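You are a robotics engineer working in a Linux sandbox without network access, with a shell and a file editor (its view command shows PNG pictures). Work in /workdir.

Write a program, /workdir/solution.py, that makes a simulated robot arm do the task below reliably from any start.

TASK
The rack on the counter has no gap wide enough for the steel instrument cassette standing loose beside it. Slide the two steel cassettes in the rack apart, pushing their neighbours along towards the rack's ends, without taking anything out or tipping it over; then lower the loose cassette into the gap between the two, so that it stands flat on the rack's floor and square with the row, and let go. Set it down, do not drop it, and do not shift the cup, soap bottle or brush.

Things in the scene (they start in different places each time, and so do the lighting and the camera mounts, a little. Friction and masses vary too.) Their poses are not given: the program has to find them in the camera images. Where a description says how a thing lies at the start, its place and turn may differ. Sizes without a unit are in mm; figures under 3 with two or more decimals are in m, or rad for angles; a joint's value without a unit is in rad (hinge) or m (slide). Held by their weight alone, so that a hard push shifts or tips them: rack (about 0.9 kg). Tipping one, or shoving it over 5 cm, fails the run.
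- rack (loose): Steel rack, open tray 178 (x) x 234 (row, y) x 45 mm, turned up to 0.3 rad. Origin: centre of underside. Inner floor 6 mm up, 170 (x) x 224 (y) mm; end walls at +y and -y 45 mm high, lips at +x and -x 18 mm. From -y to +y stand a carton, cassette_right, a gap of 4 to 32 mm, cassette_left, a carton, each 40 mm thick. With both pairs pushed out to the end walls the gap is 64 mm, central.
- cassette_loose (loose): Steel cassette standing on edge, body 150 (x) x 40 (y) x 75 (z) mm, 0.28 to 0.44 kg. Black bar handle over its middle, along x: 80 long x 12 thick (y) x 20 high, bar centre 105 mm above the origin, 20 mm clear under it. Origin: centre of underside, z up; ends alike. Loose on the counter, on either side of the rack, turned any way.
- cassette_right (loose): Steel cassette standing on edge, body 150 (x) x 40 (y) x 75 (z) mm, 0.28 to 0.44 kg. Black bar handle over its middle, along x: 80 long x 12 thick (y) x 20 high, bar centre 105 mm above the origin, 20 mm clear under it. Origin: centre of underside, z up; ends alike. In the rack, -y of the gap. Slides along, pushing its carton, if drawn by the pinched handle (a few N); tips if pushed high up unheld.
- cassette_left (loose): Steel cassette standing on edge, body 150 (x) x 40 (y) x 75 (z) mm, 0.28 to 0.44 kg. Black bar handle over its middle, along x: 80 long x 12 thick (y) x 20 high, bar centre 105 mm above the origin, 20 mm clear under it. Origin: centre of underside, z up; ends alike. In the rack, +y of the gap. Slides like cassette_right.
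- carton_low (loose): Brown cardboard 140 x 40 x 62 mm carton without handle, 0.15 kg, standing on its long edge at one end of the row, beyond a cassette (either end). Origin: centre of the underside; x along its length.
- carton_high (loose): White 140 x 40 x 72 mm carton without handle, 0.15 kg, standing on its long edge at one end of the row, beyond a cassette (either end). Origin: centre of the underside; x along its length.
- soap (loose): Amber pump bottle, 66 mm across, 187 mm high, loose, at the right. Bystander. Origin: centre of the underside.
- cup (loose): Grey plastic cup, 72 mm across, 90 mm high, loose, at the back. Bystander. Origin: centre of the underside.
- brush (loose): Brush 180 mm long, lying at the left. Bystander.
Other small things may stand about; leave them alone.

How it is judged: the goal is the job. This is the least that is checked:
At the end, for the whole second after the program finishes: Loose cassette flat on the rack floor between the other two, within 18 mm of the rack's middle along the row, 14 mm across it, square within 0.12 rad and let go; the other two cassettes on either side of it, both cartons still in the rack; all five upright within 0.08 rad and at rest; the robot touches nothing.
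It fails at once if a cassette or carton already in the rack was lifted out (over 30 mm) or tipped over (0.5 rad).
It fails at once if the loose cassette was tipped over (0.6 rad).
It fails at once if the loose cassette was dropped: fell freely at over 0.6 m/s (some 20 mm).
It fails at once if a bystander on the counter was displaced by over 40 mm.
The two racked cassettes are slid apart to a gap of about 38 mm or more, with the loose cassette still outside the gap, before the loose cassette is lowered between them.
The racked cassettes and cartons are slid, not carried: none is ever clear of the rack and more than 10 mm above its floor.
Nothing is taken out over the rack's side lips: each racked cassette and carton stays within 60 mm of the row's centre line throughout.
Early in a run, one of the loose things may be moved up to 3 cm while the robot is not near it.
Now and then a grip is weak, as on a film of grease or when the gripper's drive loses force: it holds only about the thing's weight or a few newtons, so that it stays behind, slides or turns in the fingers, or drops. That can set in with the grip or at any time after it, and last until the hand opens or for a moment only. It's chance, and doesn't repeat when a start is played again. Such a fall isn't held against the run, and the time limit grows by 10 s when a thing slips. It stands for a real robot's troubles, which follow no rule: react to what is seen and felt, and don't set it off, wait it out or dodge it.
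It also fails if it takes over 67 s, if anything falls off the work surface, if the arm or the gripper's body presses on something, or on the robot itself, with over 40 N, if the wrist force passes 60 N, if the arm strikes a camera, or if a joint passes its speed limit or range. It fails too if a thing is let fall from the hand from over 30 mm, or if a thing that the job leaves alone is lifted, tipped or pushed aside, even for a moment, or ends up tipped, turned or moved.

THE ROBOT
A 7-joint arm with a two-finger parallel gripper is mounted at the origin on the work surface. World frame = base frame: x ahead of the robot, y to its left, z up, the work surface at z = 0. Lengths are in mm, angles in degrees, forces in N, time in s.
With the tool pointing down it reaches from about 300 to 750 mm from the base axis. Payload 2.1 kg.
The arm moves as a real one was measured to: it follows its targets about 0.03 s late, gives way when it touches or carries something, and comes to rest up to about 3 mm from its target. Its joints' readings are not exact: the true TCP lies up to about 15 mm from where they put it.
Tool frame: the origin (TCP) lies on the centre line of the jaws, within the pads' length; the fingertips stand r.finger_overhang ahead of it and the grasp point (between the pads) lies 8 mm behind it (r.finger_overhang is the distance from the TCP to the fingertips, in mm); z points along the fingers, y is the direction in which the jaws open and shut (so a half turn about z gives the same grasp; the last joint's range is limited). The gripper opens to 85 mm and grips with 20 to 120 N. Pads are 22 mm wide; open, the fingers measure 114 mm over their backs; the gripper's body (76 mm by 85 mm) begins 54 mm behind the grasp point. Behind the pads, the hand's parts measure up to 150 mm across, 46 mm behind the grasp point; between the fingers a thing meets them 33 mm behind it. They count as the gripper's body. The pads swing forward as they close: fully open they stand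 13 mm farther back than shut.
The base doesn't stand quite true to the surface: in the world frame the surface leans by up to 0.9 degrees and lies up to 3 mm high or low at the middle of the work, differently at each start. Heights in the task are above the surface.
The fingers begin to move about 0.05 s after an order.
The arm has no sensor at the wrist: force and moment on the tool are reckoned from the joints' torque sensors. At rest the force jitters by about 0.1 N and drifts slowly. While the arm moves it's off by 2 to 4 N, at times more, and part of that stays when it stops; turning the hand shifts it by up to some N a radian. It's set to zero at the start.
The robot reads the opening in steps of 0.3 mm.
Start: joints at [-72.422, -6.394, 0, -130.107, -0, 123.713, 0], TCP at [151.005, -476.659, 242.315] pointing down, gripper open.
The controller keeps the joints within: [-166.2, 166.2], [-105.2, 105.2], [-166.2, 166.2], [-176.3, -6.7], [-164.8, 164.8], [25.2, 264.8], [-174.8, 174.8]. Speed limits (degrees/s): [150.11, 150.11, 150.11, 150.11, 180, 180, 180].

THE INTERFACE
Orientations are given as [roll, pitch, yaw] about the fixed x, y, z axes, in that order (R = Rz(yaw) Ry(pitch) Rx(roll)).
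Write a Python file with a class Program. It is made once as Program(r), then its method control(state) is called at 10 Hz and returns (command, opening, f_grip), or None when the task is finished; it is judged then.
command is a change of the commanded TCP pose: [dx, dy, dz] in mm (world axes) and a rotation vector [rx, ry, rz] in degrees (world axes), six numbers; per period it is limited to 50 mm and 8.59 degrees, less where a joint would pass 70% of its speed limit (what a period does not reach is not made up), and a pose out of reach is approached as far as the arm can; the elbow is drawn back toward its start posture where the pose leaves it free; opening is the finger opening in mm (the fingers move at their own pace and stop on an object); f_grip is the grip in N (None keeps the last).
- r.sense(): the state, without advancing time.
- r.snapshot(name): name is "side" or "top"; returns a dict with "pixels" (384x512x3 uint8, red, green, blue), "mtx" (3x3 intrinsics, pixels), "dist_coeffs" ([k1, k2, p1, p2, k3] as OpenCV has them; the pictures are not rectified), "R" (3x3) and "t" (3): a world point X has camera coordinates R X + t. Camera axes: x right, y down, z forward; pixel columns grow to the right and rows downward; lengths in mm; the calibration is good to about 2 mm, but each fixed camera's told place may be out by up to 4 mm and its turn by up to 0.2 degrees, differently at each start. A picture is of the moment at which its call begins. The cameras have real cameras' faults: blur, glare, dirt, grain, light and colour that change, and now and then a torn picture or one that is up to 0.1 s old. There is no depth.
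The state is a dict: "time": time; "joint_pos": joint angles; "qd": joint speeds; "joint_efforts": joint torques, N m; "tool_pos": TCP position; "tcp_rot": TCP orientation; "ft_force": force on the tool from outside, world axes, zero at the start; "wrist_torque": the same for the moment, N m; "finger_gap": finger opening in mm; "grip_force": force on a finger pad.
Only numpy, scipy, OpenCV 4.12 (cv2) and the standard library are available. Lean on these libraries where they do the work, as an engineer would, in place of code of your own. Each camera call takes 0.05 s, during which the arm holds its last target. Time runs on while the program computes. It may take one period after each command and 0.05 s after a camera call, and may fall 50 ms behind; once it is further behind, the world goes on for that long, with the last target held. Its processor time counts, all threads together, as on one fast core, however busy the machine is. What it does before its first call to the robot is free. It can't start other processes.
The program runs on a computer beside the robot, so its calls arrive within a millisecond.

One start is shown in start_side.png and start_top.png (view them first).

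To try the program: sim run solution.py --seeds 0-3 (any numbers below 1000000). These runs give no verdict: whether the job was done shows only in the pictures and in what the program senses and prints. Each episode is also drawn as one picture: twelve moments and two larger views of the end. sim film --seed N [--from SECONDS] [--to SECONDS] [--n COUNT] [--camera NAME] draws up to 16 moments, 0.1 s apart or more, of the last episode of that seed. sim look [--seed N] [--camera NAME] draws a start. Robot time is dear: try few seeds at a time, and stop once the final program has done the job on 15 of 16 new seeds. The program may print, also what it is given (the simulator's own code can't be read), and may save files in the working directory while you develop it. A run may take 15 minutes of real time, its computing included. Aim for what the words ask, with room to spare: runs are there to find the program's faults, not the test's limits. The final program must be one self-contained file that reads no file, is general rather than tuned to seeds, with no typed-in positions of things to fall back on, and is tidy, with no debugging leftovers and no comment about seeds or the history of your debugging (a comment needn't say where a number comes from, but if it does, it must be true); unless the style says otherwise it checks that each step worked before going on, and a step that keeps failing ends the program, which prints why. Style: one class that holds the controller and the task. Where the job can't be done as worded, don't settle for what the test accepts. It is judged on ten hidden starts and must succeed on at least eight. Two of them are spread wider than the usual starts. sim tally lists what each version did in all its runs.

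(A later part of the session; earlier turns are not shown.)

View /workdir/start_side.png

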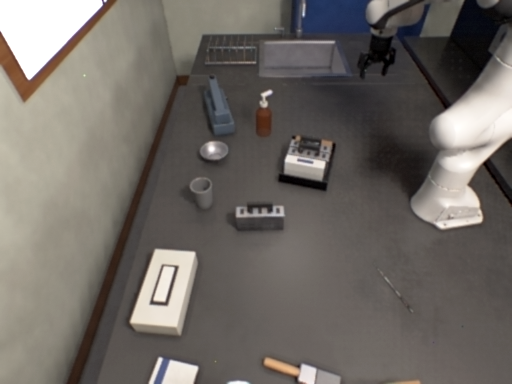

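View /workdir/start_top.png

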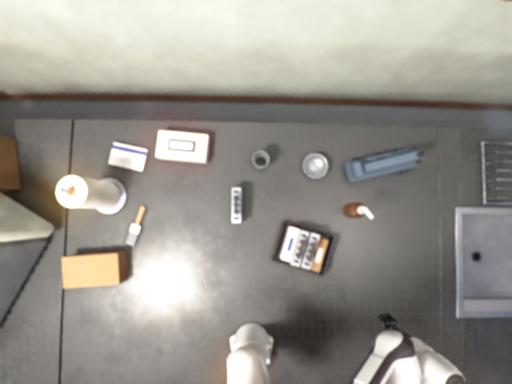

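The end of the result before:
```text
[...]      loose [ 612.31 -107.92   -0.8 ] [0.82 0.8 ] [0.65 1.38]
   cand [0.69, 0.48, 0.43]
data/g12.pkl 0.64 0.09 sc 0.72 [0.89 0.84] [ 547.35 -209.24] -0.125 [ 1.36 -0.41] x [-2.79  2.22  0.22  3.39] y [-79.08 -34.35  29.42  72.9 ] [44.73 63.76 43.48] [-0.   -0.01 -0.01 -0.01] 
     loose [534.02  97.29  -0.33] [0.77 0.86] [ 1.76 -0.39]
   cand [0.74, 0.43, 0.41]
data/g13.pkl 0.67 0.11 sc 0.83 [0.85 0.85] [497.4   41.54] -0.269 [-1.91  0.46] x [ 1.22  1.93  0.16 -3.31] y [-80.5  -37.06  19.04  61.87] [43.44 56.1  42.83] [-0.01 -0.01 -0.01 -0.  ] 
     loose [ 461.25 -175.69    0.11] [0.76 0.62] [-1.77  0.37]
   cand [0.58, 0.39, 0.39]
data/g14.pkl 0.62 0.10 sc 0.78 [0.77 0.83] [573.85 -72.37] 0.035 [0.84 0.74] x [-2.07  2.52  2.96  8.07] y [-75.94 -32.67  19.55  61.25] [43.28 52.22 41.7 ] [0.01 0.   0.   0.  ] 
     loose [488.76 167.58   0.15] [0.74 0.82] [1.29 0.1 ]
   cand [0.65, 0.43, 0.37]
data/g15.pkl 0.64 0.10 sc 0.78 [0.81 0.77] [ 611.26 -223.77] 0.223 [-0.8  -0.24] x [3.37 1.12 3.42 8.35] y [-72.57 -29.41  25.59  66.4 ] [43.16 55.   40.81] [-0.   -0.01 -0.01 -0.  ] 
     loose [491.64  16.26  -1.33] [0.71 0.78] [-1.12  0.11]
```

```bash
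cd /workdir; python3 -c "
import cv2,numpy as np
cv2.imwrite('v.png',np.hstack([cv2.imread('o0.png')[:1440],cv2.imread('o3.png')[:1440]]))"
```

View /workdir/v.png

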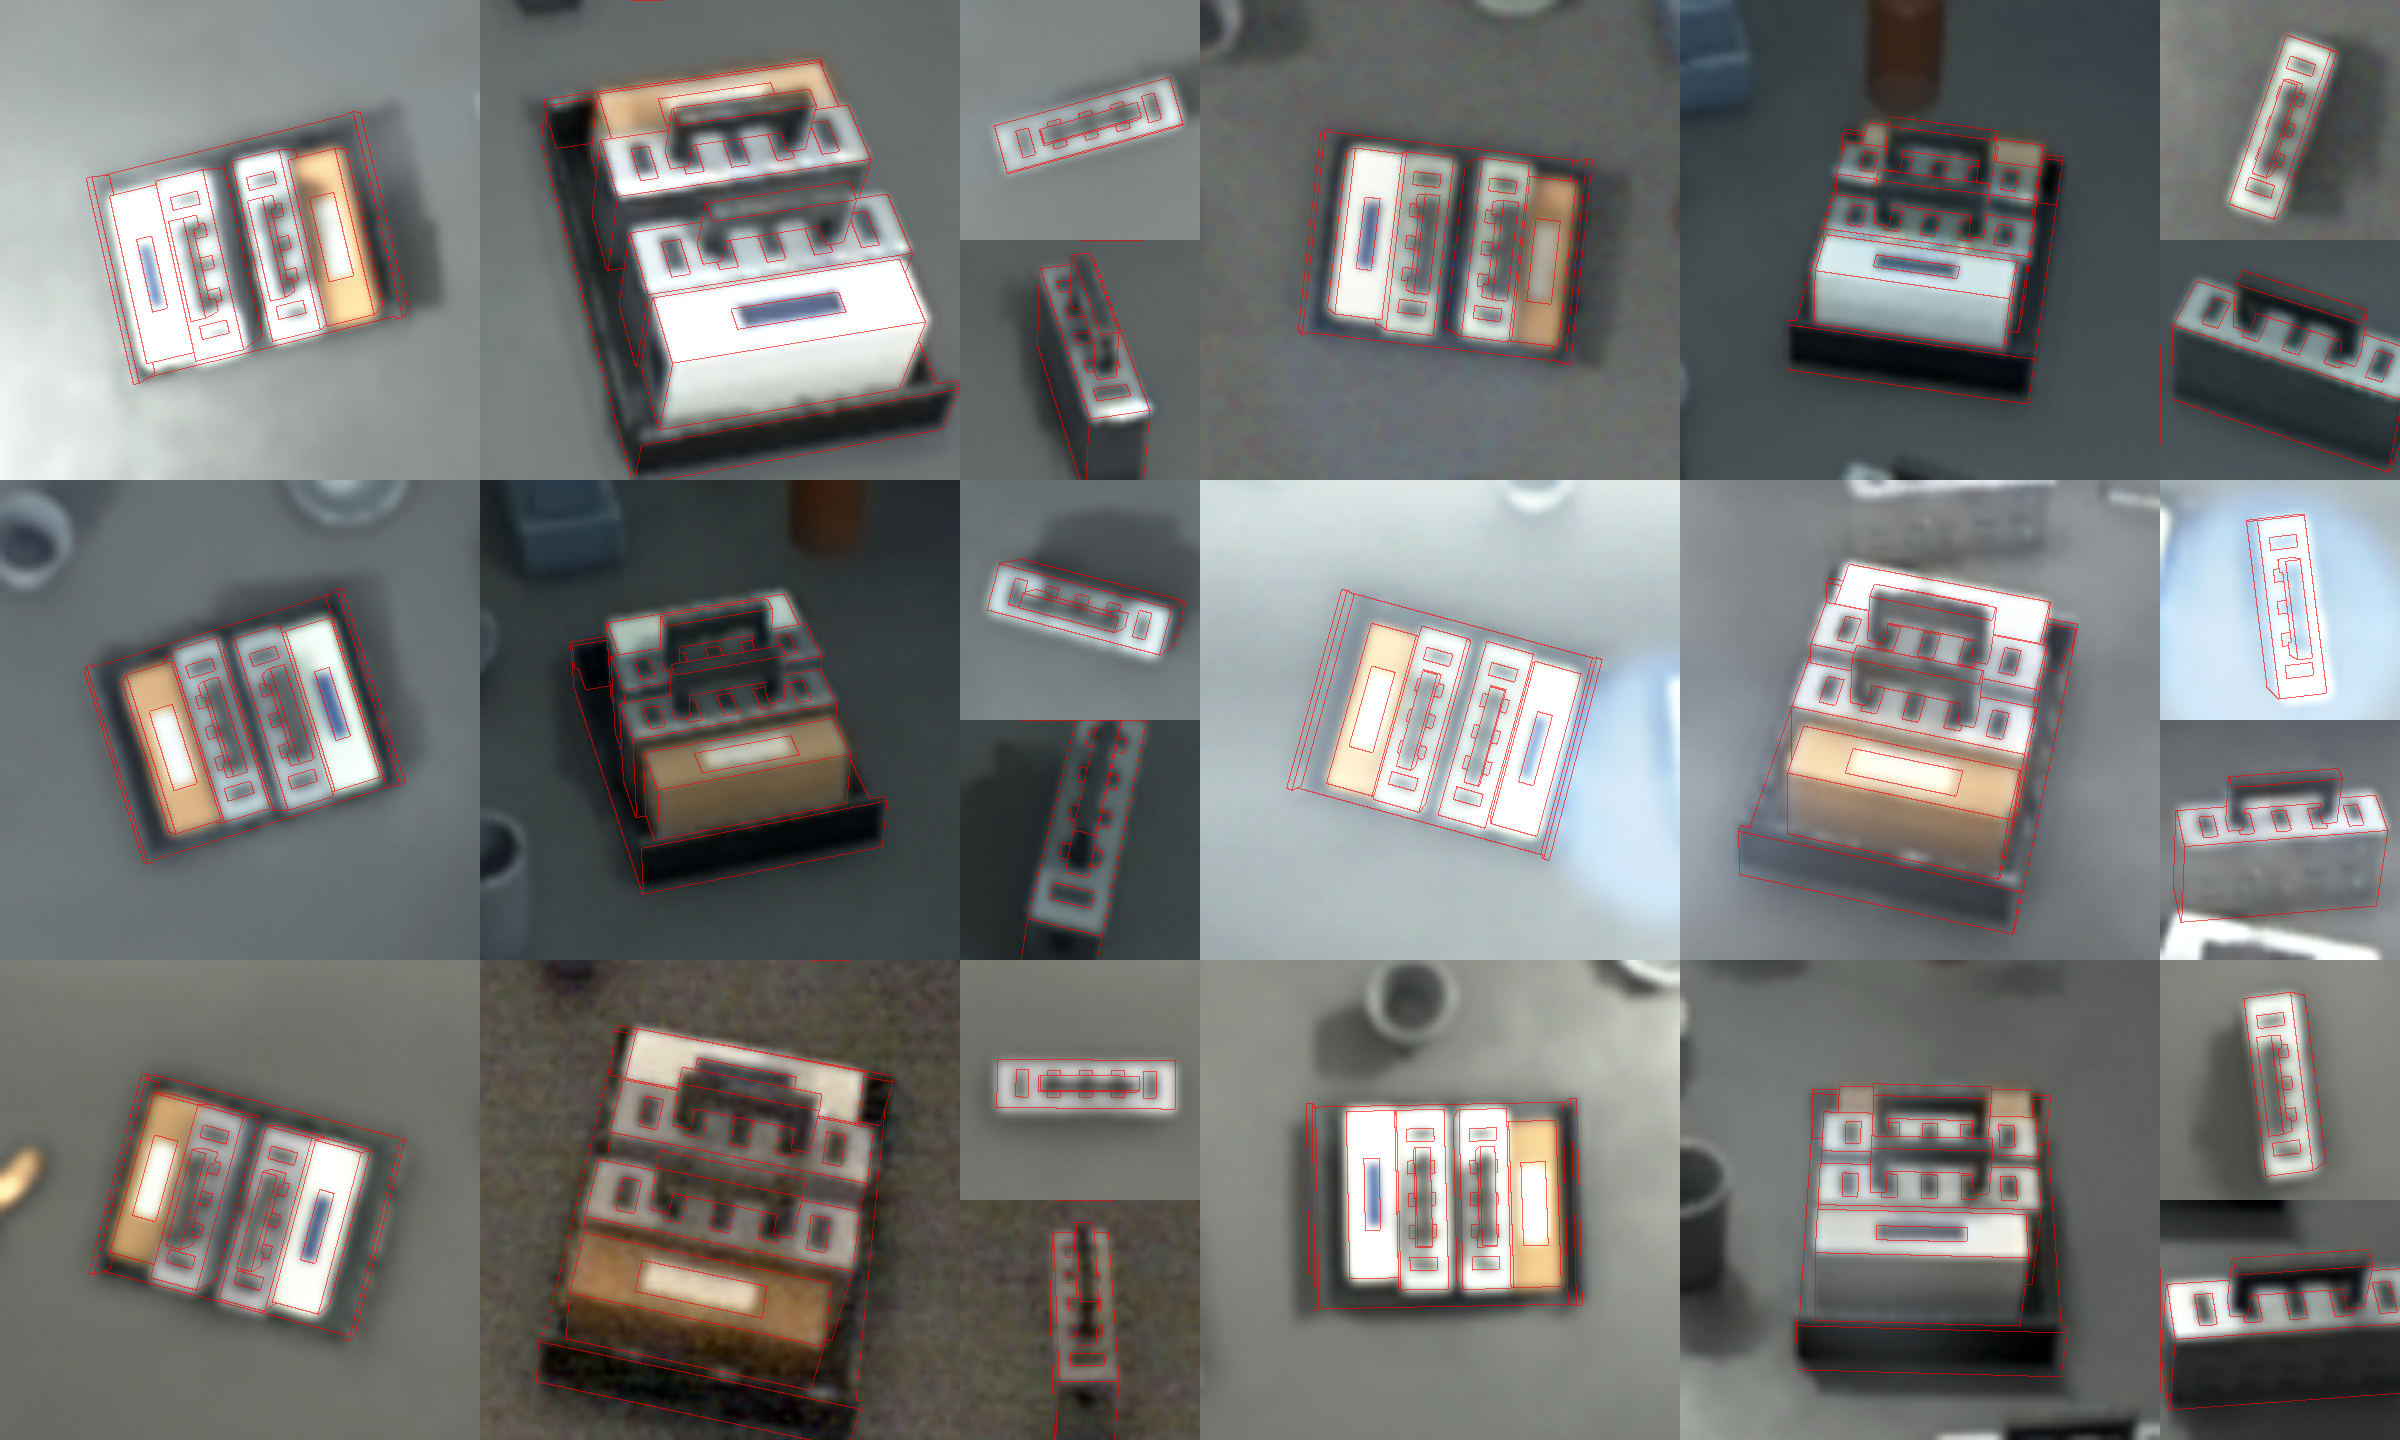

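```bash
cd /workdir; cat > t2.py <<'E'
import os; os.environ['OPENBLAS_NUM_THREADS']='1'
import pickle,glob
from head import *
import head
from scipy.optimize import minimize
S=[]
for f in sorted(glob.glob('data/g*.pkl')):
    d=pickle.load(open(f,'rb')); V=[View(d[n][:3]) for n in('top','side')]
    R=Rack(V); W=list(WIN); p,q=find_loose(V,R); S.append((R,W,list(WIN),DBG[0]))
def cost(x):
    G.update(slot=x[:2],pitch=x[2],post=x[3],postw=x[4:6],bl=x[6:8],wl=x[8:10]); head.build()
    return sum(np.log(1-W[i].repaint(*R.model(R.p,i)))+np.log(1-W2[i].repaint(place(head.CASSETTE,*p[:3]),p[3:]*i)) for R,W,W2,p in S for i in(0,1))
x=np.array([10,22,27,35,10,12,70,20,60,12.]);c=cost(x);print(c)
for st in(2,1,1,.5):
  for i in range(10):
    for s in(st,-st):
      while 1:
        y=x.copy();y[i]+=s;k=cost(y)
        if k<c-.02:x,c=y,k
        else:break
print(x,c)
E
python3 t2.py | tail -2
```

```text
-107.88161624751311
[11.5 22.  27.5 33.5 11.  10.  62.  20.  56.  12. ] -110.63177140294508
```

```bash
cd /workdir; cat > part1.py <<'E'
"""Open a gap in the rack and set the loose cassette into it.

Things are found by drawing box models of them and fitting the drawings to both cameras'
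pictures. The arm's position error is measured by showing the hand to the top camera
(horizontally) and by touching a handle (vertically). Lengths are in mm, angles in rad.
"""
from types import SimpleNamespace

import cv2
import numpy as np
from scipy.optimize import approx_fprime, least_squares
from scipy.spatial.transform import Rotation

cv2.setNumThreads(1)

FLOOR = 6.0            # the rack's floor, above the counter
BODY_TOP = 75.0        # above a cassette's underside
HANDLE_TOP = 115.0
HANDLE_THICK = 12.0
FINGER_THICK = 14.5
END_STOP = 52.0        # a racked cassette's place along the row when its carton is at the wall
UP = np.array([0.0, 0.0, 1.0])

# ---------------------------------------------------------------------------- shapes
# A shape is a pair (faces N x 4 x 3, paints N); later faces are drawn over earlier ones.
# The faces of one paint are taken to have one colour in a picture.

COUNTER, RACK, RACK_WALL, SLOT, BLACK, BLACK_SIDE, BROWN_LABEL, BLUE_LABEL = range(8)
STEEL_LOOSE, STEEL_RIGHT, STEEL_LEFT, BROWN, WHITE = 8, 11, 14, 17, 20    # top, sides, ends
GRIPPER = 23
TYPICAL_RGB = np.array(
    [[110] * 3, [35] * 3, [35] * 3, [70] * 3, [50] * 3, [45] * 3, [225] * 3, [70, 90, 170]]
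    + [[185] * 3, [85] * 3, [85] * 3] * 3 + [[215, 160, 105]] * 3 + [[240] * 3] * 3, np.float32)

# A cube's faces, counter-clockwise as seen from outside.
CUBE = 0.5 * np.array([
    [[-1, -1, 1], [1, -1, 1], [1, 1, 1], [-1, 1, 1]],
    [[-1, 1, -1], [1, 1, -1], [1, -1, -1], [-1, -1, -1]],
    [[-1, 1, -1], [-1, 1, 1], [1, 1, 1], [1, 1, -1]],
    [[1, -1, -1], [1, -1, 1], [-1, -1, 1], [-1, -1, -1]],
    [[1, 1, -1], [1, 1, 1], [1, -1, 1], [1, -1, -1]],
    [[-1, -1, -1], [-1, -1, 1], [-1, 1, 1], [-1, 1, -1]]])


def turn(yaw):
    c, s = np.cos(yaw), np.sin(yaw)
    return np.array([[c, -s, 0], [s, c, 0], [0, 0, 1]])


def box(centre, size, top, side, end):
    return CUBE * size + centre, np.array([top, top, side, side, end, end])


def patch(centre, size, paint):
    return CUBE[:1] * (*size, 0) + centre, np.array([paint])


def join(*shapes):
    return tuple(np.concatenate(part) for part in zip(*shapes))


def moved(shape, rotation, position):
    return shape[0] @ rotation.T + position, shape[1]


def place(shape, x, y, yaw, z=0.0):
    return moved(shape, turn(yaw), (x, y, z))


def cassette_body(steel):
    slots = [patch((27.5 * i, 0, BODY_TOP), (11.5, 22), SLOT) for i in range(-2, 3)]
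    return join(box((0, 0, BODY_TOP / 2), (150, 40, BODY_TOP), steel, steel + 1, steel + 2), *slots)


def carton(height, paint, label_size, label):
    return join(box((0, 0, height / 2), (140, 40, height), paint, paint + 1, paint + 2),
                patch((0, 0, height), label_size, label))


def hand_shape(opening):
    """Outline of the hand in the tool frame."""
    def link(start, end, thick, wide):
        along = np.subtract(end, start)
        swing = Rotation.from_euler("x", np.arctan2(along[1], along[0])).as_matrix()
        return moved(box((0, 0, 0), (wide, np.hypot(*along), thick), *[GRIPPER] * 3),
                     swing, (0, *np.add(start, end) / 2))

    y, z = opening / 2, 11 - 13 * (opening / 85) ** 2
    finger = join(link((y + 5.5, z), (y + 6.5, z - 40), 12, 22),
                  link((y + 4, z - 40), (13, -88), 12, 36),
                  link((y + 4, z - 44), (y + 30, z - 50), 14, 27),
                  link((y + 26, z - 48), (61, z - 98), 12, 22),
                  link((61, z - 98), (30, -97), 12, 22))
    return join(finger, place(finger, 0, 0, np.pi), box((0, 0, -108), (60, 76, 70), *[GRIPPER] * 3))


BODIES = {steel: cassette_body(steel) for steel in (STEEL_LOOSE, STEEL_RIGHT, STEEL_LEFT)}
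HANDLE = join(*[box(centre, size, BLACK, BLACK_SIDE, BLACK_SIDE) for centre, size in (
    ((-34, 0, 85), (11, 10, 20)), ((34, 0, 85), (11, 10, 20)), ((0, 0, 105), (80, HANDLE_THICK, 20)))])
CASSETTE = join(BODIES[STEEL_LOOSE], HANDLE)
CARTONS = {BROWN: carton(62, BROWN, (62, 20), BROWN_LABEL), WHITE: carton(72, WHITE, (56, 12), BLUE_LABEL)}
RACK_FLOOR = patch((0, 0, FLOOR), (178, 234), RACK)
RACK_WALLS = [(np.array(centre), box(centre, size, RACK, RACK_WALL, RACK)) for centre, size in (
    ((87, 0, 9), (4, 234, 18)), ((-87, 0, 9), (4, 234, 18)),
    ((0, 114.5, 22.5), (178, 5, 45)), ((0, -114.5, 22.5), (178, 5, 45)))]


def rack_shape(rack, eye):
    """The rack and its row, ordered for drawing as seen from eye. rack.kinds names the things
    from -y to +y and rack.row holds their poses (x, y, yaw) in the rack's frame."""
    eye = (eye - rack.centre) @ turn(rack.yaw)
    far_first = [(rack.kinds[i], rack.row[i]) for i in np.argsort(-abs(rack.row[:, 1] - eye[1]))]
    walls = [(wall, (eye - centre)[:2] @ centre[:2] > 0) for centre, wall in RACK_WALLS]
    return moved(join(
        RACK_FLOOR,
        *[wall for wall, in_front in walls if not in_front],
        *[place(BODIES.get(kind) or CARTONS[kind], *pose, FLOOR) for kind, pose in far_first],
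        *[wall for wall, in_front in walls if in_front],
        *[place(HANDLE, *pose, FLOOR) for kind, pose in far_first if kind in BODIES]),
        turn(rack.yaw), rack.centre)


# ---------------------------------------------------------------------------- fitting

FINE = 4               # drawings are this many times finer than the pictures
LENS_BLUR = 0.75       # pixels
CHANNELS = np.array([[1 / 3, 0.7], [1 / 3, 0], [1 / 3, -0.7]], np.float32)    # grey, red - blue


def make_view(shots):
    """The median of a few snapshots of one camera, with its calibration."""
    shot = shots[0]
    return SimpleNamespace(
        image=np.median([s["pixels"] for s in shots], axis=0).astype(np.float32),
        lens=(cv2.Rodrigues(shot["R"])[0], shot["t"], shot["mtx"], shot["dist_coeffs"]),
        eye=-shot["R"].T @ shot["t"])


def project(view, points):
    points = np.asarray(points, float)
    return cv2.projectPoints(points.reshape(-1, 3), *view.lens)[0].reshape(*points.shape[:-1], 2)


def grey(image):
    return cv2.cvtColor(image, cv2.COLOR_RGB2GRAY)


def detail(image, scale):
    """The image without its slow changes of brightness."""
    return image - cv2.GaussianBlur(image, (0, 0), scale)


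def draw(corners, paints, size):
    """Fine picture of paint numbers from the faces' pixel corners, without the back faces."""
    a, b = corners[:, 2] - corners[:, 0], corners[:, 3] - corners[:, 1]
    facing = a[:, 0] * b[:, 1] < a[:, 1] * b[:, 0]
    quads = np.rint(((corners[facing] + 0.5) * FINE - 0.5) * 16).astype(np.int32)
    labels = np.zeros((size[1] * FINE, size[0] * FINE), np.uint8)
    for quad, paint in zip(quads, paints[facing].tolist()):
        cv2.fillConvexPoly(labels, quad, paint, cv2.LINE_8, shift=4)
    return labels


def shrink(image):
    return cv2.resize(image, None, fx=1 / FINE, fy=1 / FINE, interpolation=cv2.INTER_AREA)


def comparison(view, shape, shift, margin, blur, focus=None):
    """Compare drawings with the part of a view that lies within margin pixels of a shape
    (or of focus). Returns two functions of (shape, pixel shift): repaint chooses the paints'
    colours and gives the share of the picture they explain; misfit gives the residuals."""
    focus = focus or shape
    pixels = project(view, focus[0]) + shift
    limit = np.array(view.image.shape[1::-1])
    near = np.clip(pixels.min((0, 1)) - margin, 0, limit - 8).astype(int)
    far = np.clip(pixels.max((0, 1)) + margin + 1, near + 8, limit).astype(int)
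    disc = cv2.getStructuringElement(cv2.MORPH_ELLIPSE, (2 * margin - 1,) * 2)
    colours = np.zeros((256, 1, 3), np.uint8)
    spread = 1.0

    def labels(shape, shift):
        return draw(project(view, shape[0]) + shift - near, shape[1], far - near)

    mask = cv2.dilate(shrink(labels(focus, shift)), disc) > 0

    def filtered(image, sigma):
        if sigma > 0:
            image = cv2.GaussianBlur(image, (0, 0), sigma)
        return (image - 0.8 * cv2.blur(image, (11, 11)))[mask]

    seen = filtered(view.image[near[1]:far[1], near[0]:far[0]], np.sqrt(blur ** 2 - LENS_BLUR ** 2))
    mean = seen.mean(0)

    def repaint(shape, shift):
        nonlocal spread
        drawing, used = labels(shape, shift), np.unique(np.r_[COUNTER, shape[1]])
        cover = np.stack([shrink(cv2.compare(drawing, int(paint), cv2.CMP_EQ)) for paint in used], -1)
        cover = filtered(cover.astype(np.float32) / 255, blur)
        best = np.linalg.solve(cover.T @ cover + 0.02 * np.eye(len(used)), cover.T @ (seen - mean))
        colours[used, 0] = np.clip(best + mean / 0.2, 0, 255)
        spread = max((cover @ best + mean - seen).std(), 1.0)
        return 1 - spread ** 2 / max((seen - mean).var(), 1.0)

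    def misfit(shape, shift):
        drawing = shrink(cv2.applyColorMap(labels(shape, shift), colours)).astype(np.float32)
        return ((filtered(drawing, blur) - seen) @ CHANNELS).ravel() / spread

    repaint(shape, shift)
    return repaint, misfit


def fit(views, model, start, steps, prior, stages, focus=None):
    """Fit model(parameters, view number) -> (shape, pixel shift) to the views.

    steps are the parameters' finite-difference steps (0 holds one fixed), prior(parameters)
    gives further residuals and each stage is (margin, blur, evaluations).
    Returns the parameters and the share of each view that they explain."""
    values = np.array(start, float)
    basis = np.diag(steps)[np.flatnonzero(steps)]
    for margin, blur, evaluations in stages:
        parts = [comparison(view, *model(values, i), margin, blur, focus and focus(values))
                 for i, view in enumerate(views)]

        def residuals(change):
            trial = values + change @ basis
            errors = np.concatenate([misfit(*model(trial, i)) for i, (_, misfit) in enumerate(parts)])
            return np.r_[errors / (1 + 0.25 * errors ** 2) ** 0.25, 4 * prior(trial)]

        values = values + least_squares(
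            residuals, np.zeros(len(basis)), lambda at: approx_fprime(at, residuals, 1.0),
            x_scale=8.0, max_nfev=evaluations, ftol=2e-3).x @ basis
    return values, [repaint(*model(values, i)) for i, (repaint, _) in enumerate(parts)]


def best_trial(views, model, trials, margin, focus=None):
    """The one among several sets of parameters that explains the views best."""
    middle = trials[len(trials) // 2]
    parts = [comparison(view, *model(middle, i), margin, 1.0, focus and focus(middle))
             for i, view in enumerate(views)]
    return min(trials, key=lambda p: np.prod([1 - repaint(*model(p, i)) for i, (repaint, _) in enumerate(parts)]))


# ---------------------------------------------------------------------------- searching
# A plan is a view resampled onto a level plane over the arm's reach, -x down and -y to the right.

PLAN_CELL, PLAN_CORNER, PLAN_SIZE = 3.5, np.array([840.0, 525.0]), (301, 169)


def plan_to_world(cells):
    return PLAN_CORNER - PLAN_CELL * np.asarray(cells)[..., ::-1]


PLAN_GROUND = plan_to_world(np.stack(np.meshgrid(*map(np.arange, PLAN_SIZE)), -1))


def plan(view, height):
    pixels = project(view, np.insert(PLAN_GROUND[::4, ::4], 2, height, axis=-1)).astype(np.float32)
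    pixels = cv2.warpAffine(pixels, 4 * np.eye(2, 3), PLAN_SIZE, borderMode=cv2.BORDER_REPLICATE)
    return cv2.remap(view.image, pixels, None, cv2.INTER_LINEAR, borderMode=cv2.BORDER_REPLICATE)


def template(shape, size, ground):
    """A shape as a plan would show it, centred in a picture of the given odd size."""
    labels = draw(np.array(size) // 2 - shape[0][..., 1::-1] / PLAN_CELL, shape[1], size)
    return cv2.GaussianBlur(shrink(TYPICAL_RGB[np.where(labels == COUNTER, ground, labels)]), (0, 0), 0.9)


def match(image, pattern):
    """Correlation with the pattern centred on each pixel."""
    border = (pattern.shape[0] // 2,), (pattern.shape[1] // 2,)
    return np.pad(cv2.matchTemplate(image, pattern, cv2.TM_CCOEFF_NORMED), border)


PAIR_TEMPLATES = {
    (kind, side): detail(template(
        join(place(shape, 0, 21 * side, 0), place(CASSETTE, 0, -21 * side, 0)), (27, 49), RACK), 6)
    for kind, shape in CARTONS.items() for side in (-1, 1)}
CASSETTE_TEMPLATES = {yaw: detail(grey(template(place(CASSETTE, 0, 0, yaw), (51, 51), COUNTER)), 3)
                      for yaw in np.radians(np.arange(-90, 90, 6))}


def search_row(top):
    """Rough place of the row, found as two pairs of a carton and a cassette."""
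    picture = detail(plan(top, FLOOR + 72), 6)
    best = SimpleNamespace(score=-np.inf)
    for degrees in range(-28, 29, 7):
        spin = cv2.getRotationMatrix2D(tuple(np.array(PLAN_SIZE) / 2), -degrees, 1)
        image = cv2.warpAffine(picture, spin, PLAN_SIZE, borderMode=cv2.BORDER_REFLECT)
        for first, last in ((BROWN, WHITE), (WHITE, BROWN)):
            right = cv2.dilate(match(image, PAIR_TEMPLATES[first, -1]), np.ones((3, 1)))
            left = match(image, PAIR_TEMPLATES[last, 1])
            for apart in range(24, 43):
                _, score, _, (col, row) = cv2.minMaxLoc((left[:, :-apart] + right[:, apart:]) / 2)
                if score > best.score:
                    middle = plan_to_world(cv2.invertAffineTransform(spin) @ (col + apart / 2, row, 1))
                    best = SimpleNamespace(score=score, middle=middle, yaw=np.radians(degrees),
                                           gap=apart * PLAN_CELL - 82,
                                           kinds=[first, STEEL_RIGHT, STEEL_LEFT, last])
    return best


def rack_problem(views, kinds):
    """Model, prior and reader for the parameters of a rack: a frame (x, y, yaw), the rack's
    place in it (2), the side view's calibration error in pixels (2), each thing's pose in it (3)."""
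    def read(p):
        return SimpleNamespace(centre=(*p[:2], 0) + turn(p[2]) @ (*p[3:5], 0), yaw=p[2], kinds=kinds,
                               row=p[7:].reshape(-1, 3) - (*p[3:5], 0), side_shift=p[5:7])

    def model(p, view):
        return rack_shape(read(p), views[view].eye), p[5:7] * view

    def prior(p):
        row = read(p).row
        overlap = np.minimum(np.diff(row[:, 1]) - 40, 0)
        overhang = np.maximum(abs(row[[0, -1], 1]) - (END_STOP + 40), 0)
        return np.r_[row[:, 0] / 5, row[:, 2] / 0.02, p[5:7] / 3, overlap, overhang]

    return model, prior, read


def refine_rack(views, kinds, values):
    model, prior, read = rack_problem(views, kinds)
    steps = np.r_[0, 0, 0.015, 1.5, 1.5, 0.4, 0.4, [1.5, 1.5, 0.02] * len(kinds)]
    values, quality = fit(views, model, values, steps, prior, [(4, 1.0, 3), (4, LENS_BLUR, 3)])
    return SimpleNamespace(**vars(read(values)), quality=min(quality))


def find_rack(views):
    """The rack with its row of four, from the top and the side view."""
    rough = search_row(views[0])
    model, prior, _ = rack_problem(views, rough.kinds)
    values = np.r_[rough.middle, rough.yaw, np.zeros(16)]
    values[8::3] = np.array([-62, -20, 20, 62]) + rough.gap / 2 * np.array([-1, -1, 1, 1])
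    values, _ = fit(views, model, values, np.r_[1.5, 1.5, 0.015, 0, 0, 0.4, 0.4, np.zeros(12)],
                    prior, [(6, 1.5, 4)])
    play = max(32 - rough.gap / 2, 2)
    trials = [np.r_[values[:4], along, values[5:]] for along in np.linspace(-play, play, int(play / 2) + 2)]
    return refine_rack(views, rough.kinds, best_trial(views, model, trials, 10))


def find_filled_rack(views, rack):
    """The rack again, with the loose cassette in its gap; None if the gap looks empty."""
    frame = np.r_[rack.centre[:2], rack.yaw, 0, 0, rack.side_shift]
    kinds = rack.kinds[:2] + [STEEL_LOOSE] + rack.kinds[2:]
    row = np.insert(rack.row, 2, (0, rack.row[1:3, 1].mean(), 0), axis=0)
    filled = refine_rack(views, kinds, np.r_[frame, row.ravel()])
    empty = SimpleNamespace(**{**vars(filled), "kinds": rack.kinds, "row": np.delete(filled.row, 2, axis=0)})
    repaint, _ = comparison(views[0], rack_shape(filled, views[0].eye), 0, 4, LENS_BLUR)
    with_it, without = (1 - repaint(rack_shape(r, views[0].eye), 0) for r in (filled, empty))
    DEBUG("filled", with_it, without)
    return filled if with_it < 0.8 * without else None


def find_loose(views, rack):
    """The cassette that stands outside the rack."""
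    plans = [detail(grey(plan(view, BODY_TOP)), 3) for view in views]
    scores = np.array([sum(cv2.dilate(match(picture, pattern), np.ones((3, 3))) for picture in plans)
                       for pattern in CASSETTE_TEMPLATES.values()])
    in_rack = abs((PLAN_GROUND - rack.centre[:2]) @ turn(rack.yaw)[:2, :2]) < (100, 130)
    scores[:, in_rack.all(-1)] = 0
    worth_fitting = 0.75 * scores.max()
    found = []
    while len(found) < 3 and scores.max() >= worth_fitting:
        index, row, col = np.unravel_index(scores.argmax(), scores.shape)
        start = np.r_[PLAN_GROUND[row, col], list(CASSETTE_TEMPLATES)[index], rack.side_shift]
        scores[:, np.linalg.norm(PLAN_GROUND - start[:2], axis=-1) < 60] = 0
        values, quality = fit(
            views, lambda p, view: (place(CASSETTE, *p[:3]), p[3:] * view), start,
            [1.5, 1.5, 0.02, 0.4, 0.4], lambda p: (p[3:] - rack.side_shift) / 0.7,
            [(5, 1.3, 5), (3, LENS_BLUR, 4), (3, LENS_BLUR, 3)])
        found.append(SimpleNamespace(centre=np.r_[values[:2], 0], yaw=values[2], quality=np.mean(quality),
                                     side_shift=values[3:]))
    return max(found, key=lambda loose: loose.quality)


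def clear_spot(top, near, height):
    """A place at that height, close to near, behind which the top view shows bare counter."""
    image = cv2.GaussianBlur(grey(plan(top, height)), (0, 0), 1)
    clutter = cv2.blur(abs(detail(np.log(image + 10), 4)), (51, 35))
    cost = clutter + 2e-4 * np.linalg.norm(PLAN_GROUND - near, axis=-1)
    reach = np.linalg.norm(PLAN_GROUND, axis=-1)
    cost[(reach < 430) | (reach > 660) | (abs(PLAN_GROUND[..., 1]) > 300)] = np.inf
    return np.r_[PLAN_GROUND[np.unravel_index(cost.argmin(), cost.shape)], height]


def find_hand(top, background, position, rotation):
    """Where the top view puts the open hand, less where its joints put it; and the fit's quality."""
    ratio = np.clip(128 * (top.image + 8) / (background.image + 8), 0, 200)
    view = SimpleNamespace(image=ratio, lens=top.lens)
    hand = hand_shape(85)
    fingers = box((0, 0, -30), (24, 140, 60), *[GRIPPER] * 3)

    def model(p, _):
        return moved(hand, rotation, position + (*p, 0)), 0

    def focus(p):
        return moved(fingers, rotation, position + (*p, 0))

    grid = np.arange(-24.0, 25, 6)
    start = best_trial([view], model, [np.array([x, y]) for x in grid for y in grid], 7, focus)
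    error, quality = fit([view], model, start, [1.5, 1.5], lambda p: p / 20,
                         [(4, 1.0, 5), (4, LENS_BLUR, 5)], focus)
    return np.r_[error, 0], quality[0]


def find_held(side, rack, grip, yaw):
    """How the cassette hangs in the hand above the rack, from the side view. grip is where the
    top of its handle should be. Returns its slip along itself, its sag, its pitch and the quality."""
    scene = rack_shape(rack, side.eye)
    hand = moved(hand_shape(HANDLE_THICK), turn(yaw) @ np.diag([1, -1, -1]), grip - 19 * UP)

    def held(p):
        tilt = Rotation.from_euler("y", p[2]).as_matrix()
        about_bar = moved(CASSETTE, tilt, (p[0], 0, -10 - p[1]) - 105 * tilt[:, 2])
        return moved(about_bar, turn(yaw), grip)

    def model(p, _):
        return join(scene, held(p), moved(hand, np.eye(3), turn(yaw) @ (p[3], 0, 0))), rack.side_shift

    trials = [np.array([x, sag, 0, 0.0]) for x in (-10, -5, 0, 5, 10) for sag in (-18, -12, -6, 0, 6, 12, 18)]
    start = best_trial([side], model, [p + (0, 6, 0, 0) for p in trials], 7, held)
    values, quality = fit([side], model, start, [1.5, 1.5, 0.02, 1.5], lambda p: p / (10, 10, 0.2, 5),
                          [(4, 1.0, 5), (3, LENS_BLUR, 5)], held)
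    DEBUG("held", values, quality, model=model(values, 0))
    return (*values[:3], quality[0])


def has_moved(before, now, points):
    """Whether what one view showed around the points lies elsewhere in a later view."""
    pixels = project(before, points).reshape(-1, 2)
    reach = 10
    limit = np.array(before.image.shape[1::-1]) - reach
    u0, v0 = np.clip(pixels.min(0) - 3, reach, limit - 8).astype(int)
    u1, v1 = np.clip(pixels.max(0) + 4, (u0 + 8, v0 + 8), limit).astype(int)
    old, new = (detail(grey(view.image), 3) for view in (before, now))
    scores = cv2.matchTemplate(new[v0 - reach:v1 + reach, u0 - reach:u1 + reach], old[v0:v1, u0:u1],
                               cv2.TM_CCOEFF_NORMED)
    DEBUG("moved", scores.max(), scores[reach, reach])
    return scores.max() > scores[reach, reach] + 0.1

E
cat > part2.py <<'E'

# ---------------------------------------------------------------------------- the task

PERIOD = 0.1
SPEED, SPIN = 420.0, 1.7       # peak speeds of free moves, mm/s and rad/s
TRAVEL_HEIGHT = 235.0          # TCP height at which the fingers clear the soap bottle
HOVER = 22.0                   # fingertips above a handle before touching it
TOUCH_FORCE = 5.0
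SLIDE_FORCE, CARRY_FORCE = 60.0, 90.0
SLIDE_DEPTH, CARRY_DEPTH = 24.0, 30.0      # fingertips below the handle's top
WIDE_ENOUGH = 54.0             # gap that leaves 7 mm on each side of the cassette
GOOD_FIT = 0.45
TRIES = 3


def pointing_down(yaw):
    return Rotation.from_euler("xz", [np.pi, yaw])


def half_turns(angle):
    """The angle brought within a quarter turn of zero by half turns."""
    return (angle + np.pi / 2) % np.pi - np.pi / 2


class Program:
    """Controller and task. Each step is a generator that yields one command per period."""

    def __init__(self, r):
        self.robot = r
        self.state = None
        self.opening, self.force = 85.0, 20.0
        self.offset = np.zeros(3)      # a point as the joints measure it, less as the top camera does
        self.views = None              # pictures of the last look
        self.steps = self.task()

    def control(self, state):
        self.state = state
        try:
            return next(self.steps, None)
        except RuntimeError as reason:
            print(f"Stopped at {state['time']:.1f} s: {reason}")
            return None

    # ------------------------------------------------------------------ motion

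    @property
    def position(self):
        return np.array(self.state["tool_pos"], float)

    @property
    def rotation(self):
        return Rotation.from_euler("xyz", self.state["tcp_rot"], degrees=True)

    def command(self, shift=(0, 0, 0), spin=(0, 0, 0)):
        return np.r_[shift, np.degrees(spin)], self.opening, self.force

    def wait(self, periods):
        for _ in range(periods):
            yield self.command()

    def glide(self, shift, spin=np.zeros(3), speed=SPEED, stop=None):
        """Move by shift and spin with a smooth start and end. Returns True if stop() cut it short."""
        length, angle = np.linalg.norm(shift), np.linalg.norm(spin)
        seconds = max(np.pi / 2 * max(length / speed, angle / SPIN), np.sqrt(length / 250))
        phase = np.linspace(0, np.pi, int(seconds / PERIOD) + 2)
        for share in np.diff(-np.cos(phase)) / 2:
            if stop and stop():
                return True
            yield self.command(share * shift, share * spin)
        return False

    def move(self, position, rotation=None, speed=SPEED, within=1.0):
        """Move through free space to a pose, as the joints measure it, and check the arrival."""
        rotation = self.rotation if rotation is None else rotation
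        for _ in range(4):
            yield from self.glide(position - self.position, (rotation * self.rotation.inv()).as_rotvec(), speed)
            yield from self.wait(1 if within > 3 else 2)
            miss = max(np.linalg.norm(position - self.position),
                       100 * (rotation * self.rotation.inv()).magnitude())
            if miss < within:
                return
        if miss > within + 3:
            raise RuntimeError(f"the arm does not reach {position.round()}")

    def rise(self, height):
        if self.position[2] < height - 5:
            yield from self.glide((height - self.position[2]) * UP)
            yield from self.wait(1)

    def creep(self, distance, speed, limit=TOUCH_FORCE):
        """Go down by at most distance until something pushes back. Returns whether it did."""
        free = self.state["ft_force"][2]
        count = max(int(np.ceil(distance / (speed * PERIOD))), 1)
        for step in [distance / count] * count + [0]:
            yield self.command(-step * UP)
            if self.state["ft_force"][2] - free > limit:
                return True
        return False

    def set_fingers(self, opening, force=20.0):
        """Order an opening and wait until the fingers have stopped."""
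        self.opening, self.force = opening, force
        yield from self.wait(2)
        for _ in range(15):
            before = self.state["finger_gap"]
            yield self.command()
            if abs(self.state["finger_gap"] - before) < 0.5:
                return

    def holding(self):
        return abs(self.state["finger_gap"] - HANDLE_THICK) < 3.5

    # ------------------------------------------------------------------ looking

    def picture(self, camera):
        return make_view([self.robot.snapshot(camera) for _ in range(3)])

    def look(self, find, what):
        """Take both cameras' pictures until find(views) gives a good fit."""
        for _ in range(TRIES):
            self.views = [self.picture("top"), self.picture("side")]
            found = find(self.views)
            DEBUG("look", what, found, views=self.views)
            yield self.command()
            if found is None or found.quality > GOOD_FIT:
                return found
        raise RuntimeError(f"cannot make out {what} in the pictures")

    def stand_back(self, near):
        """Draw the hand back towards the base, where it hides nothing from either camera."""
        yield from self.rise(165)
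        bearing = np.arctan2(near[1], near[0])
        yield from self.move(turn(bearing) @ (305, 0, TRAVEL_HEIGHT), pointing_down(0), within=30)

    def calibrate(self):
        """Show the tilted hand to the top camera near the rack, to learn the horizontal offset."""
        background = self.picture("top")
        near = search_row(background).middle
        spot = clear_spot(background, near, TRAVEL_HEIGHT)
        yield self.command()
        for _ in range(TRIES):
            bearing = np.arctan2(spot[1], spot[0])
            sight = (spot - background.eye) @ turn(bearing)
            tilt = np.radians(36) - np.arctan2(-sight[0], -sight[2])
            yield from self.move(spot, Rotation.from_euler("xyz", [np.pi, -tilt, bearing]), within=20)
            yield from self.wait(2)
            top = self.picture("top")
            error, quality = find_hand(top, background, self.position, self.rotation.as_matrix())
            DEBUG("hand", error, quality, spot, top=top, background=background)
            yield self.command()
            if quality > GOOD_FIT and np.linalg.norm(error) < 32:
                self.offset = -error
                return near
            spot = spot + turn(bearing) @ (20, -50 * np.sign(bearing), 0)
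        raise RuntimeError("cannot make out the hand in the top camera's picture")

    # ------------------------------------------------------------------ handles

    def above(self, point, clearance):
        """TCP position that puts the shut fingertips that far above a point seen by the cameras."""
        return point + self.offset + (clearance + self.robot.finger_overhang) * UP

    def touch_handle(self, top, yaw, outline):
        """Feel the height of a handle's top with shut fingers. Returns False if the thing
        within outline has moved since the last look or the handle is not where it was seen."""
        self.opening, self.force = 5.0, 20.0
        yield from self.move(self.above(top, HOVER), pointing_down(yaw), within=2)
        if has_moved(self.views[1], self.picture("side"), outline):
            return False
        yield self.command()
        if not (yield from self.creep(2 * HOVER, 22)):
            return False
        self.offset[2] += self.position[2] - self.above(top, 0)[2]
        DEBUG("touch", self.offset, self.state["ft_force"])
        yield from self.glide(10 * UP)
        return True

    def pinch(self, top, yaw, opening, depth, force):
        """Lower the open fingers over a handle and shut them. Returns whether they hold it."""
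        self.opening = opening
        yield from self.move(self.above(top, 8), pointing_down(yaw))
        yield from self.set_fingers(opening)
        blocked = yield from self.creep(self.position[2] - self.above(top, -depth)[2], 45, 8)
        DEBUG("pinch", blocked, self.position - self.above(top, 0), self.state["ft_force"])
        if not blocked:
            yield from self.set_fingers(0, force)
        DEBUG("held", self.state["finger_gap"], self.state["grip_force"], self.state["ft_force"])
        return not blocked and self.holding()

    def let_go(self, top, opening):
        yield from self.set_fingers(opening)
        yield from self.glide((self.above(top, 15)[2] - self.position[2]) * UP, speed=150)
        yield from self.wait(1)

    # ------------------------------------------------------------------ the rack

    @staticmethod
    def handle_in(rack, across, along):
        return rack.centre + turn(rack.yaw) @ (across, along, FLOOR + HANDLE_TOP)

    def slide(self, rack, index):
        """Draw one racked cassette by its handle until its carton is almost at the end wall."""
        across, along, skew = rack.row[index]
        side = 1 if index == 2 else -1
        top = self.handle_in(rack, across, along)
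        # The inner finger goes down midway between the two handles.
        opening = np.clip(rack.row[2, 1] - rack.row[1, 1] - FINGER_THICK, 28, 46)
        if (yield from self.pinch(top, rack.yaw + skew, opening, SLIDE_DEPTH, SLIDE_FORCE)):
            outward = side * turn(rack.yaw)[:, 1]
            start, free = self.position, np.array(self.state["ft_force"])
            distance = END_STOP - 1.5 - side * along
            for _ in range(40):
                left = distance - (self.position - start) @ outward
                push = (free - self.state["ft_force"]) @ outward
                if left < 0.5 or push > 14 or not self.holding():
                    break
                yield self.command(outward * np.clip(0.5 * left, 0.6, 3.0))
            DEBUG("slid", distance, left, push, self.position - start, self.state["finger_gap"])
            rack.row[index, 1] += side * (distance - left)
        yield from self.let_go(top, opening)

    def open_gap(self, near):
        """Slide the racked cassettes apart until the cameras show a wide, central gap."""
        touched = False
        for _ in range(TRIES + 2):
            yield from self.stand_back(near)
            rack = yield from self.look(find_rack, "the rack")
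            near = rack.centre
            right, left = rack.row[1:3, 1]
            if left - right - 40 > WIDE_ENOUGH and touched:
                return rack
            short = [i for i, along in ((1, -right), (2, left)) if along < END_STOP - 4]
            if not touched:
                outline = self.handle_in(rack, 0, 0) + patch((0, 0, -HANDLE_TOP + 60), (150, 200), RACK)[0] @ turn(rack.yaw).T
                top = self.handle_in(rack, *rack.row[(short or [1])[0], :2])
                touched = yield from self.touch_handle(top, rack.yaw, outline)
            for index in short if touched else ():
                yield from self.slide(rack, index)
            DEBUG("expected", rack.row[1:3, 1])
        raise RuntimeError("the gap in the rack does not open wide enough")

    def insert(self, rack, loose):
        """Carry the loose cassette to the gap and set it down. Returns whether it got there."""
        top = loose.centre + HANDLE_TOP * UP
        yaw = rack.yaw + half_turns(loose.yaw - rack.yaw)
        rack_height = self.offset[2]
        outline = place(CASSETTE, *loose.centre[:2], loose.yaw)[0][:6]
        touched = yield from self.touch_handle(top, yaw, outline)
        if touched and (yield from self.pinch(top, yaw, 50, CARRY_DEPTH, CARRY_FORCE)):
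            self.offset[2] = rack_height
            goal = self.handle_in(rack, 0, rack.row[1:3, 1].mean())
            seat = self.above(goal, -CARRY_DEPTH)
            hover = seat + (HANDLE_TOP + 22) * UP
            yield from self.glide((hover[2] - self.position[2]) * UP, speed=250)
            yield from self.wait(1)
            DEBUG("lifted", self.state["finger_gap"], self.state["grip_force"], self.state["ft_force"])
            if self.holding():
                yield from self.move(hover, pointing_down(rack.yaw), speed=300)
                side = self.picture("side")
                grip = goal + self.position - seat
                slip, sag, pitch, quality = find_held(side, rack, grip, rack.yaw)
                DEBUG("hover", self.state["finger_gap"], self.state["ft_force"], side=side, rack=rack, grip=grip)
                yield self.command()
                yield from self.creep(self.position[2] - seat[2] - 16, 70, 7)
                hit = yield from self.creep(28, 20)
                DEBUG("down", hit, self.position - seat, self.state["ft_force"])
                yield from self.let_go(goal, 36)
                return True
        yield from self.let_go(top, 50)
        return False

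    def task(self):
        near = yield from self.calibrate()
        rack = yield from self.open_gap(near)
        loose = find_loose(self.views, rack)
        DEBUG("loose", loose)
        yield self.command()
        yield from self.insert(rack, loose)
        yield from self.stand_back(rack.centre)
        yield from self.look(lambda views: find_filled_rack(views, rack), "the filled rack")
E
cat > dbg.py <<'E'

import pickle, os, time
np.set_printoptions(precision=2, suppress=True, linewidth=250)
_L = dict(ev=[], st=[], now=0)
def DEBUG(*a, **k):
    def f(x):
        if isinstance(x, SimpleNamespace): return ' '.join('%s=%s' % (n, f(v)) for n, v in vars(x).items() if n != 'kinds')
        if isinstance(x, (float, np.floating)): return '%.3f' % x
        if isinstance(x, np.ndarray) and x.ndim == 2: return ' '.join(str(c) for c in x.T)
        return str(x)
    print('%.1f' % _L['now'], *map(f, a))
    import copy
    _L['ev'].append((_L['now'], copy.deepcopy(a), copy.deepcopy(k), _L['st'][-1][0] if _L['st'] else None))
_P = Program
class Program(_P):
    def control(self, st):
        _L['now'] = st['time']; _L['st'].append([st, None])
        c = super().control(st)
        _L['st'][-1][1] = c
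        if c is None:
            n = len(os.listdir('logs')); print('log', n)
            pickle.dump(_L, open('logs/%03d.pkl' % n, 'wb'))
        return c
E
mkdir -p logs; cat part1.py part2.py dbg.py > dev.py; sim run dev.py --seeds 0-1
```

```text
seed 0: ran (39.04 s, 1.79 s of it while the program computed)
  peaks (forces smoothed over 0.04 s; joint_speed as a share of its limit): {'wrist_N': 13.2, 'joint_speed': 0.77}
  printed:
    4.6 hand [-5.21 -4.35  0.  ] 0.513 [598.5 266.  235. ]
    7.4 look the rack centre=[454.32 203.58   0.  ] yaw=0.239 row=[-8.46 -3.69 -4.54 -1.63] [-78.65 -34.07  29.58  72.08] [-0.   -0.01 -0.   -0.01] side_shift=[ 2.21 -0.65] quality=0.760
    9.7 moved 0.944 0.944
    10.7 touch [5.21 4.35 7.35] [-11.43  -5.19  10.23]
    12.8 pinch False [  0.22  -0.15 -24.12] [-6.57 -3.95 -0.  ]
    13.2 held 10.920 62.085 [-7.56 -5.49  0.76]
    13.9 slid 16.430 0.212 5.439 [  4.1  -15.69   0.01] 10.920
    17.6 pinch False [ -0.47  -0.61 -24.08] [-8.77 -4.35 -2.58]
    18.0 held 10.920 60.033 [-6.67 -3.84 -0.18]
    18.8 slid 20.917 0.095 1.762 [-5.72 20.04  0.29] 10.920
    19.8 expected [-50.29  50.41]
    21.2 look the rack centre=[454.1  204.65   0.  ] yaw=0.235 row=[-8.17 -2.89 -5.29 -1.57] [-90.4  -47.32  51.27  90.94] [-0.   -0.01 -0.01 -0.01] side_shift=[ 2.05 -1.13] quality=0.733
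    22.2 loose centre=[582.97 -90.15   0.  ] yaw=-1.309 quality=0.691 side_shift=[1.55 0.11]
    24.0 moved 0.936 0.936
    25.3 touch [5.21 4.35 9.26] [-3.03  0.99  7.87]
    27.9 pinch False [  0.03  -0.07 -31.18] [-1.    1.41  0.08]
    28.4 held 10.640 90.380 [-0.94  0.86  0.4 ]
    29.4 lifted 10.640 90.020 [ 0.25  0.27 -4.69]
    31.6 held [11.08  9.85  0.02  1.83] [np.float64(0.7245860134108734)]
    31.6 hover 10.640 [-8.35 -4.75 -2.98]
    34.7 down True [-1.82  0.49  3.39] [-11.86  -4.03   7.39]
    37.1 filled 0.332 0.536
    37.1 look the filled rack centre=[455.   205.23   0.  ] yaw=0.239 row=[-9.23 -3.47  7.29 -5.76 -2.01] [-90.7  -47.96   5.22  50.49  89.94] [-0.   -0.01 -0.   -0.   -0.01] side_shift=[ 2.24 -1.2 ] quality=0.668
    log 1
seed 1: ran (36.88 s, 1.72 s of it while the program computed)
  peaks (forces smoothed over 0.04 s; joint_speed as a share of its limit): {'wrist_N': 6.18, 'joint_speed': 0.57}
  printed:
    2.3 hand [-12.43  11.19   0.  ] 0.517 [ 458.5 -220.5  235. ]
    3.6 look the rack centre=[ 610.59 -167.22    0.  ] yaw=0.279 row=[-5.45 -4.4   2.03 -0.67] [-71.6  -27.74  25.92  67.92] [-0.01 -0.    0.    0.  ] side_shift=[-0.6  -0.71] quality=0.850
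    6.2 moved 0.981 0.981
    7.2 touch [ 12.43 -11.19   7.93] [-0.32  6.18  8.39]
    9.3 pinch False [ -0.07   0.14 -25.04] [ 0.73  8.47 -0.07]
    9.7 held 10.920 63.534 [1.62 7.93 1.05]
    10.6 slid 22.764 0.103 1.684 [  5.69 -21.94   0.18] 10.920
    13.9 pinch False [ -0.14  -0.1  -24.82] [ 0.3   7.66 -0.8 ]
    14.3 held 10.920 61.310 [1.3  7.75 0.52]
    15.3 slid 24.579 -0.134 2.909 [-6.55 23.83 -0.18] 10.920
    16.4 expected [-50.4   50.63]
    18.1 look the rack centre=[ 611.03 -169.1     0.  ] yaw=0.271 row=[-5.18 -3.87  1.72 -1.3 ] [-91.33 -48.8   49.94  91.08] [-0.    0.01  0.01  0.01] side_shift=[-0.56 -0.68] quality=0.819
    19.1 loose centre=[485.54 224.22   0.  ] yaw=1.302 quality=0.786 side_shift=[-0.43 -1.24]
    20.8 moved 0.918 0.918
    22.1 touch [ 12.43 -11.19   7.78] [-3.9  6.7  7.5]
    24.3 pinch False [ -0.26   0.02 -30.84] [-2.92  8.43  0.52]
    24.8 held 10.640 91.070 [-2.44  9.06  0.17]
    25.9 lifted 10.640 91.412 [-3.17  9.88 -5.44]
    28.9 held [12.53  1.2   0.03  2.1 ] [np.float64(0.613700905388419)]
    28.9 hover 10.640 [ 2.48  6.78 -5.42]
    32.2 down True [-0.44  0.26  1.12] [-0.78  6.93  3.43]
    35.0 filled 0.091 0.270
    35.0 look the filled rack centre=[ 612.23 -168.61    0.  ] yaw=0.288 row=[-7.73 -5.84  7.4   1.5  -1.06] [-91.21 -49.34  -0.66  49.97  90.41] [-0.01 -0.01 -0.01 -0.    0.  ] side_shift=[-0.47 -0.67] quality=0.833
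    log 0
seed 0 drawn, picture: /workdir/pics/film_19_0.png
seed 1 drawn, picture: /workdir/pics/film_19_1.png
2 run
```

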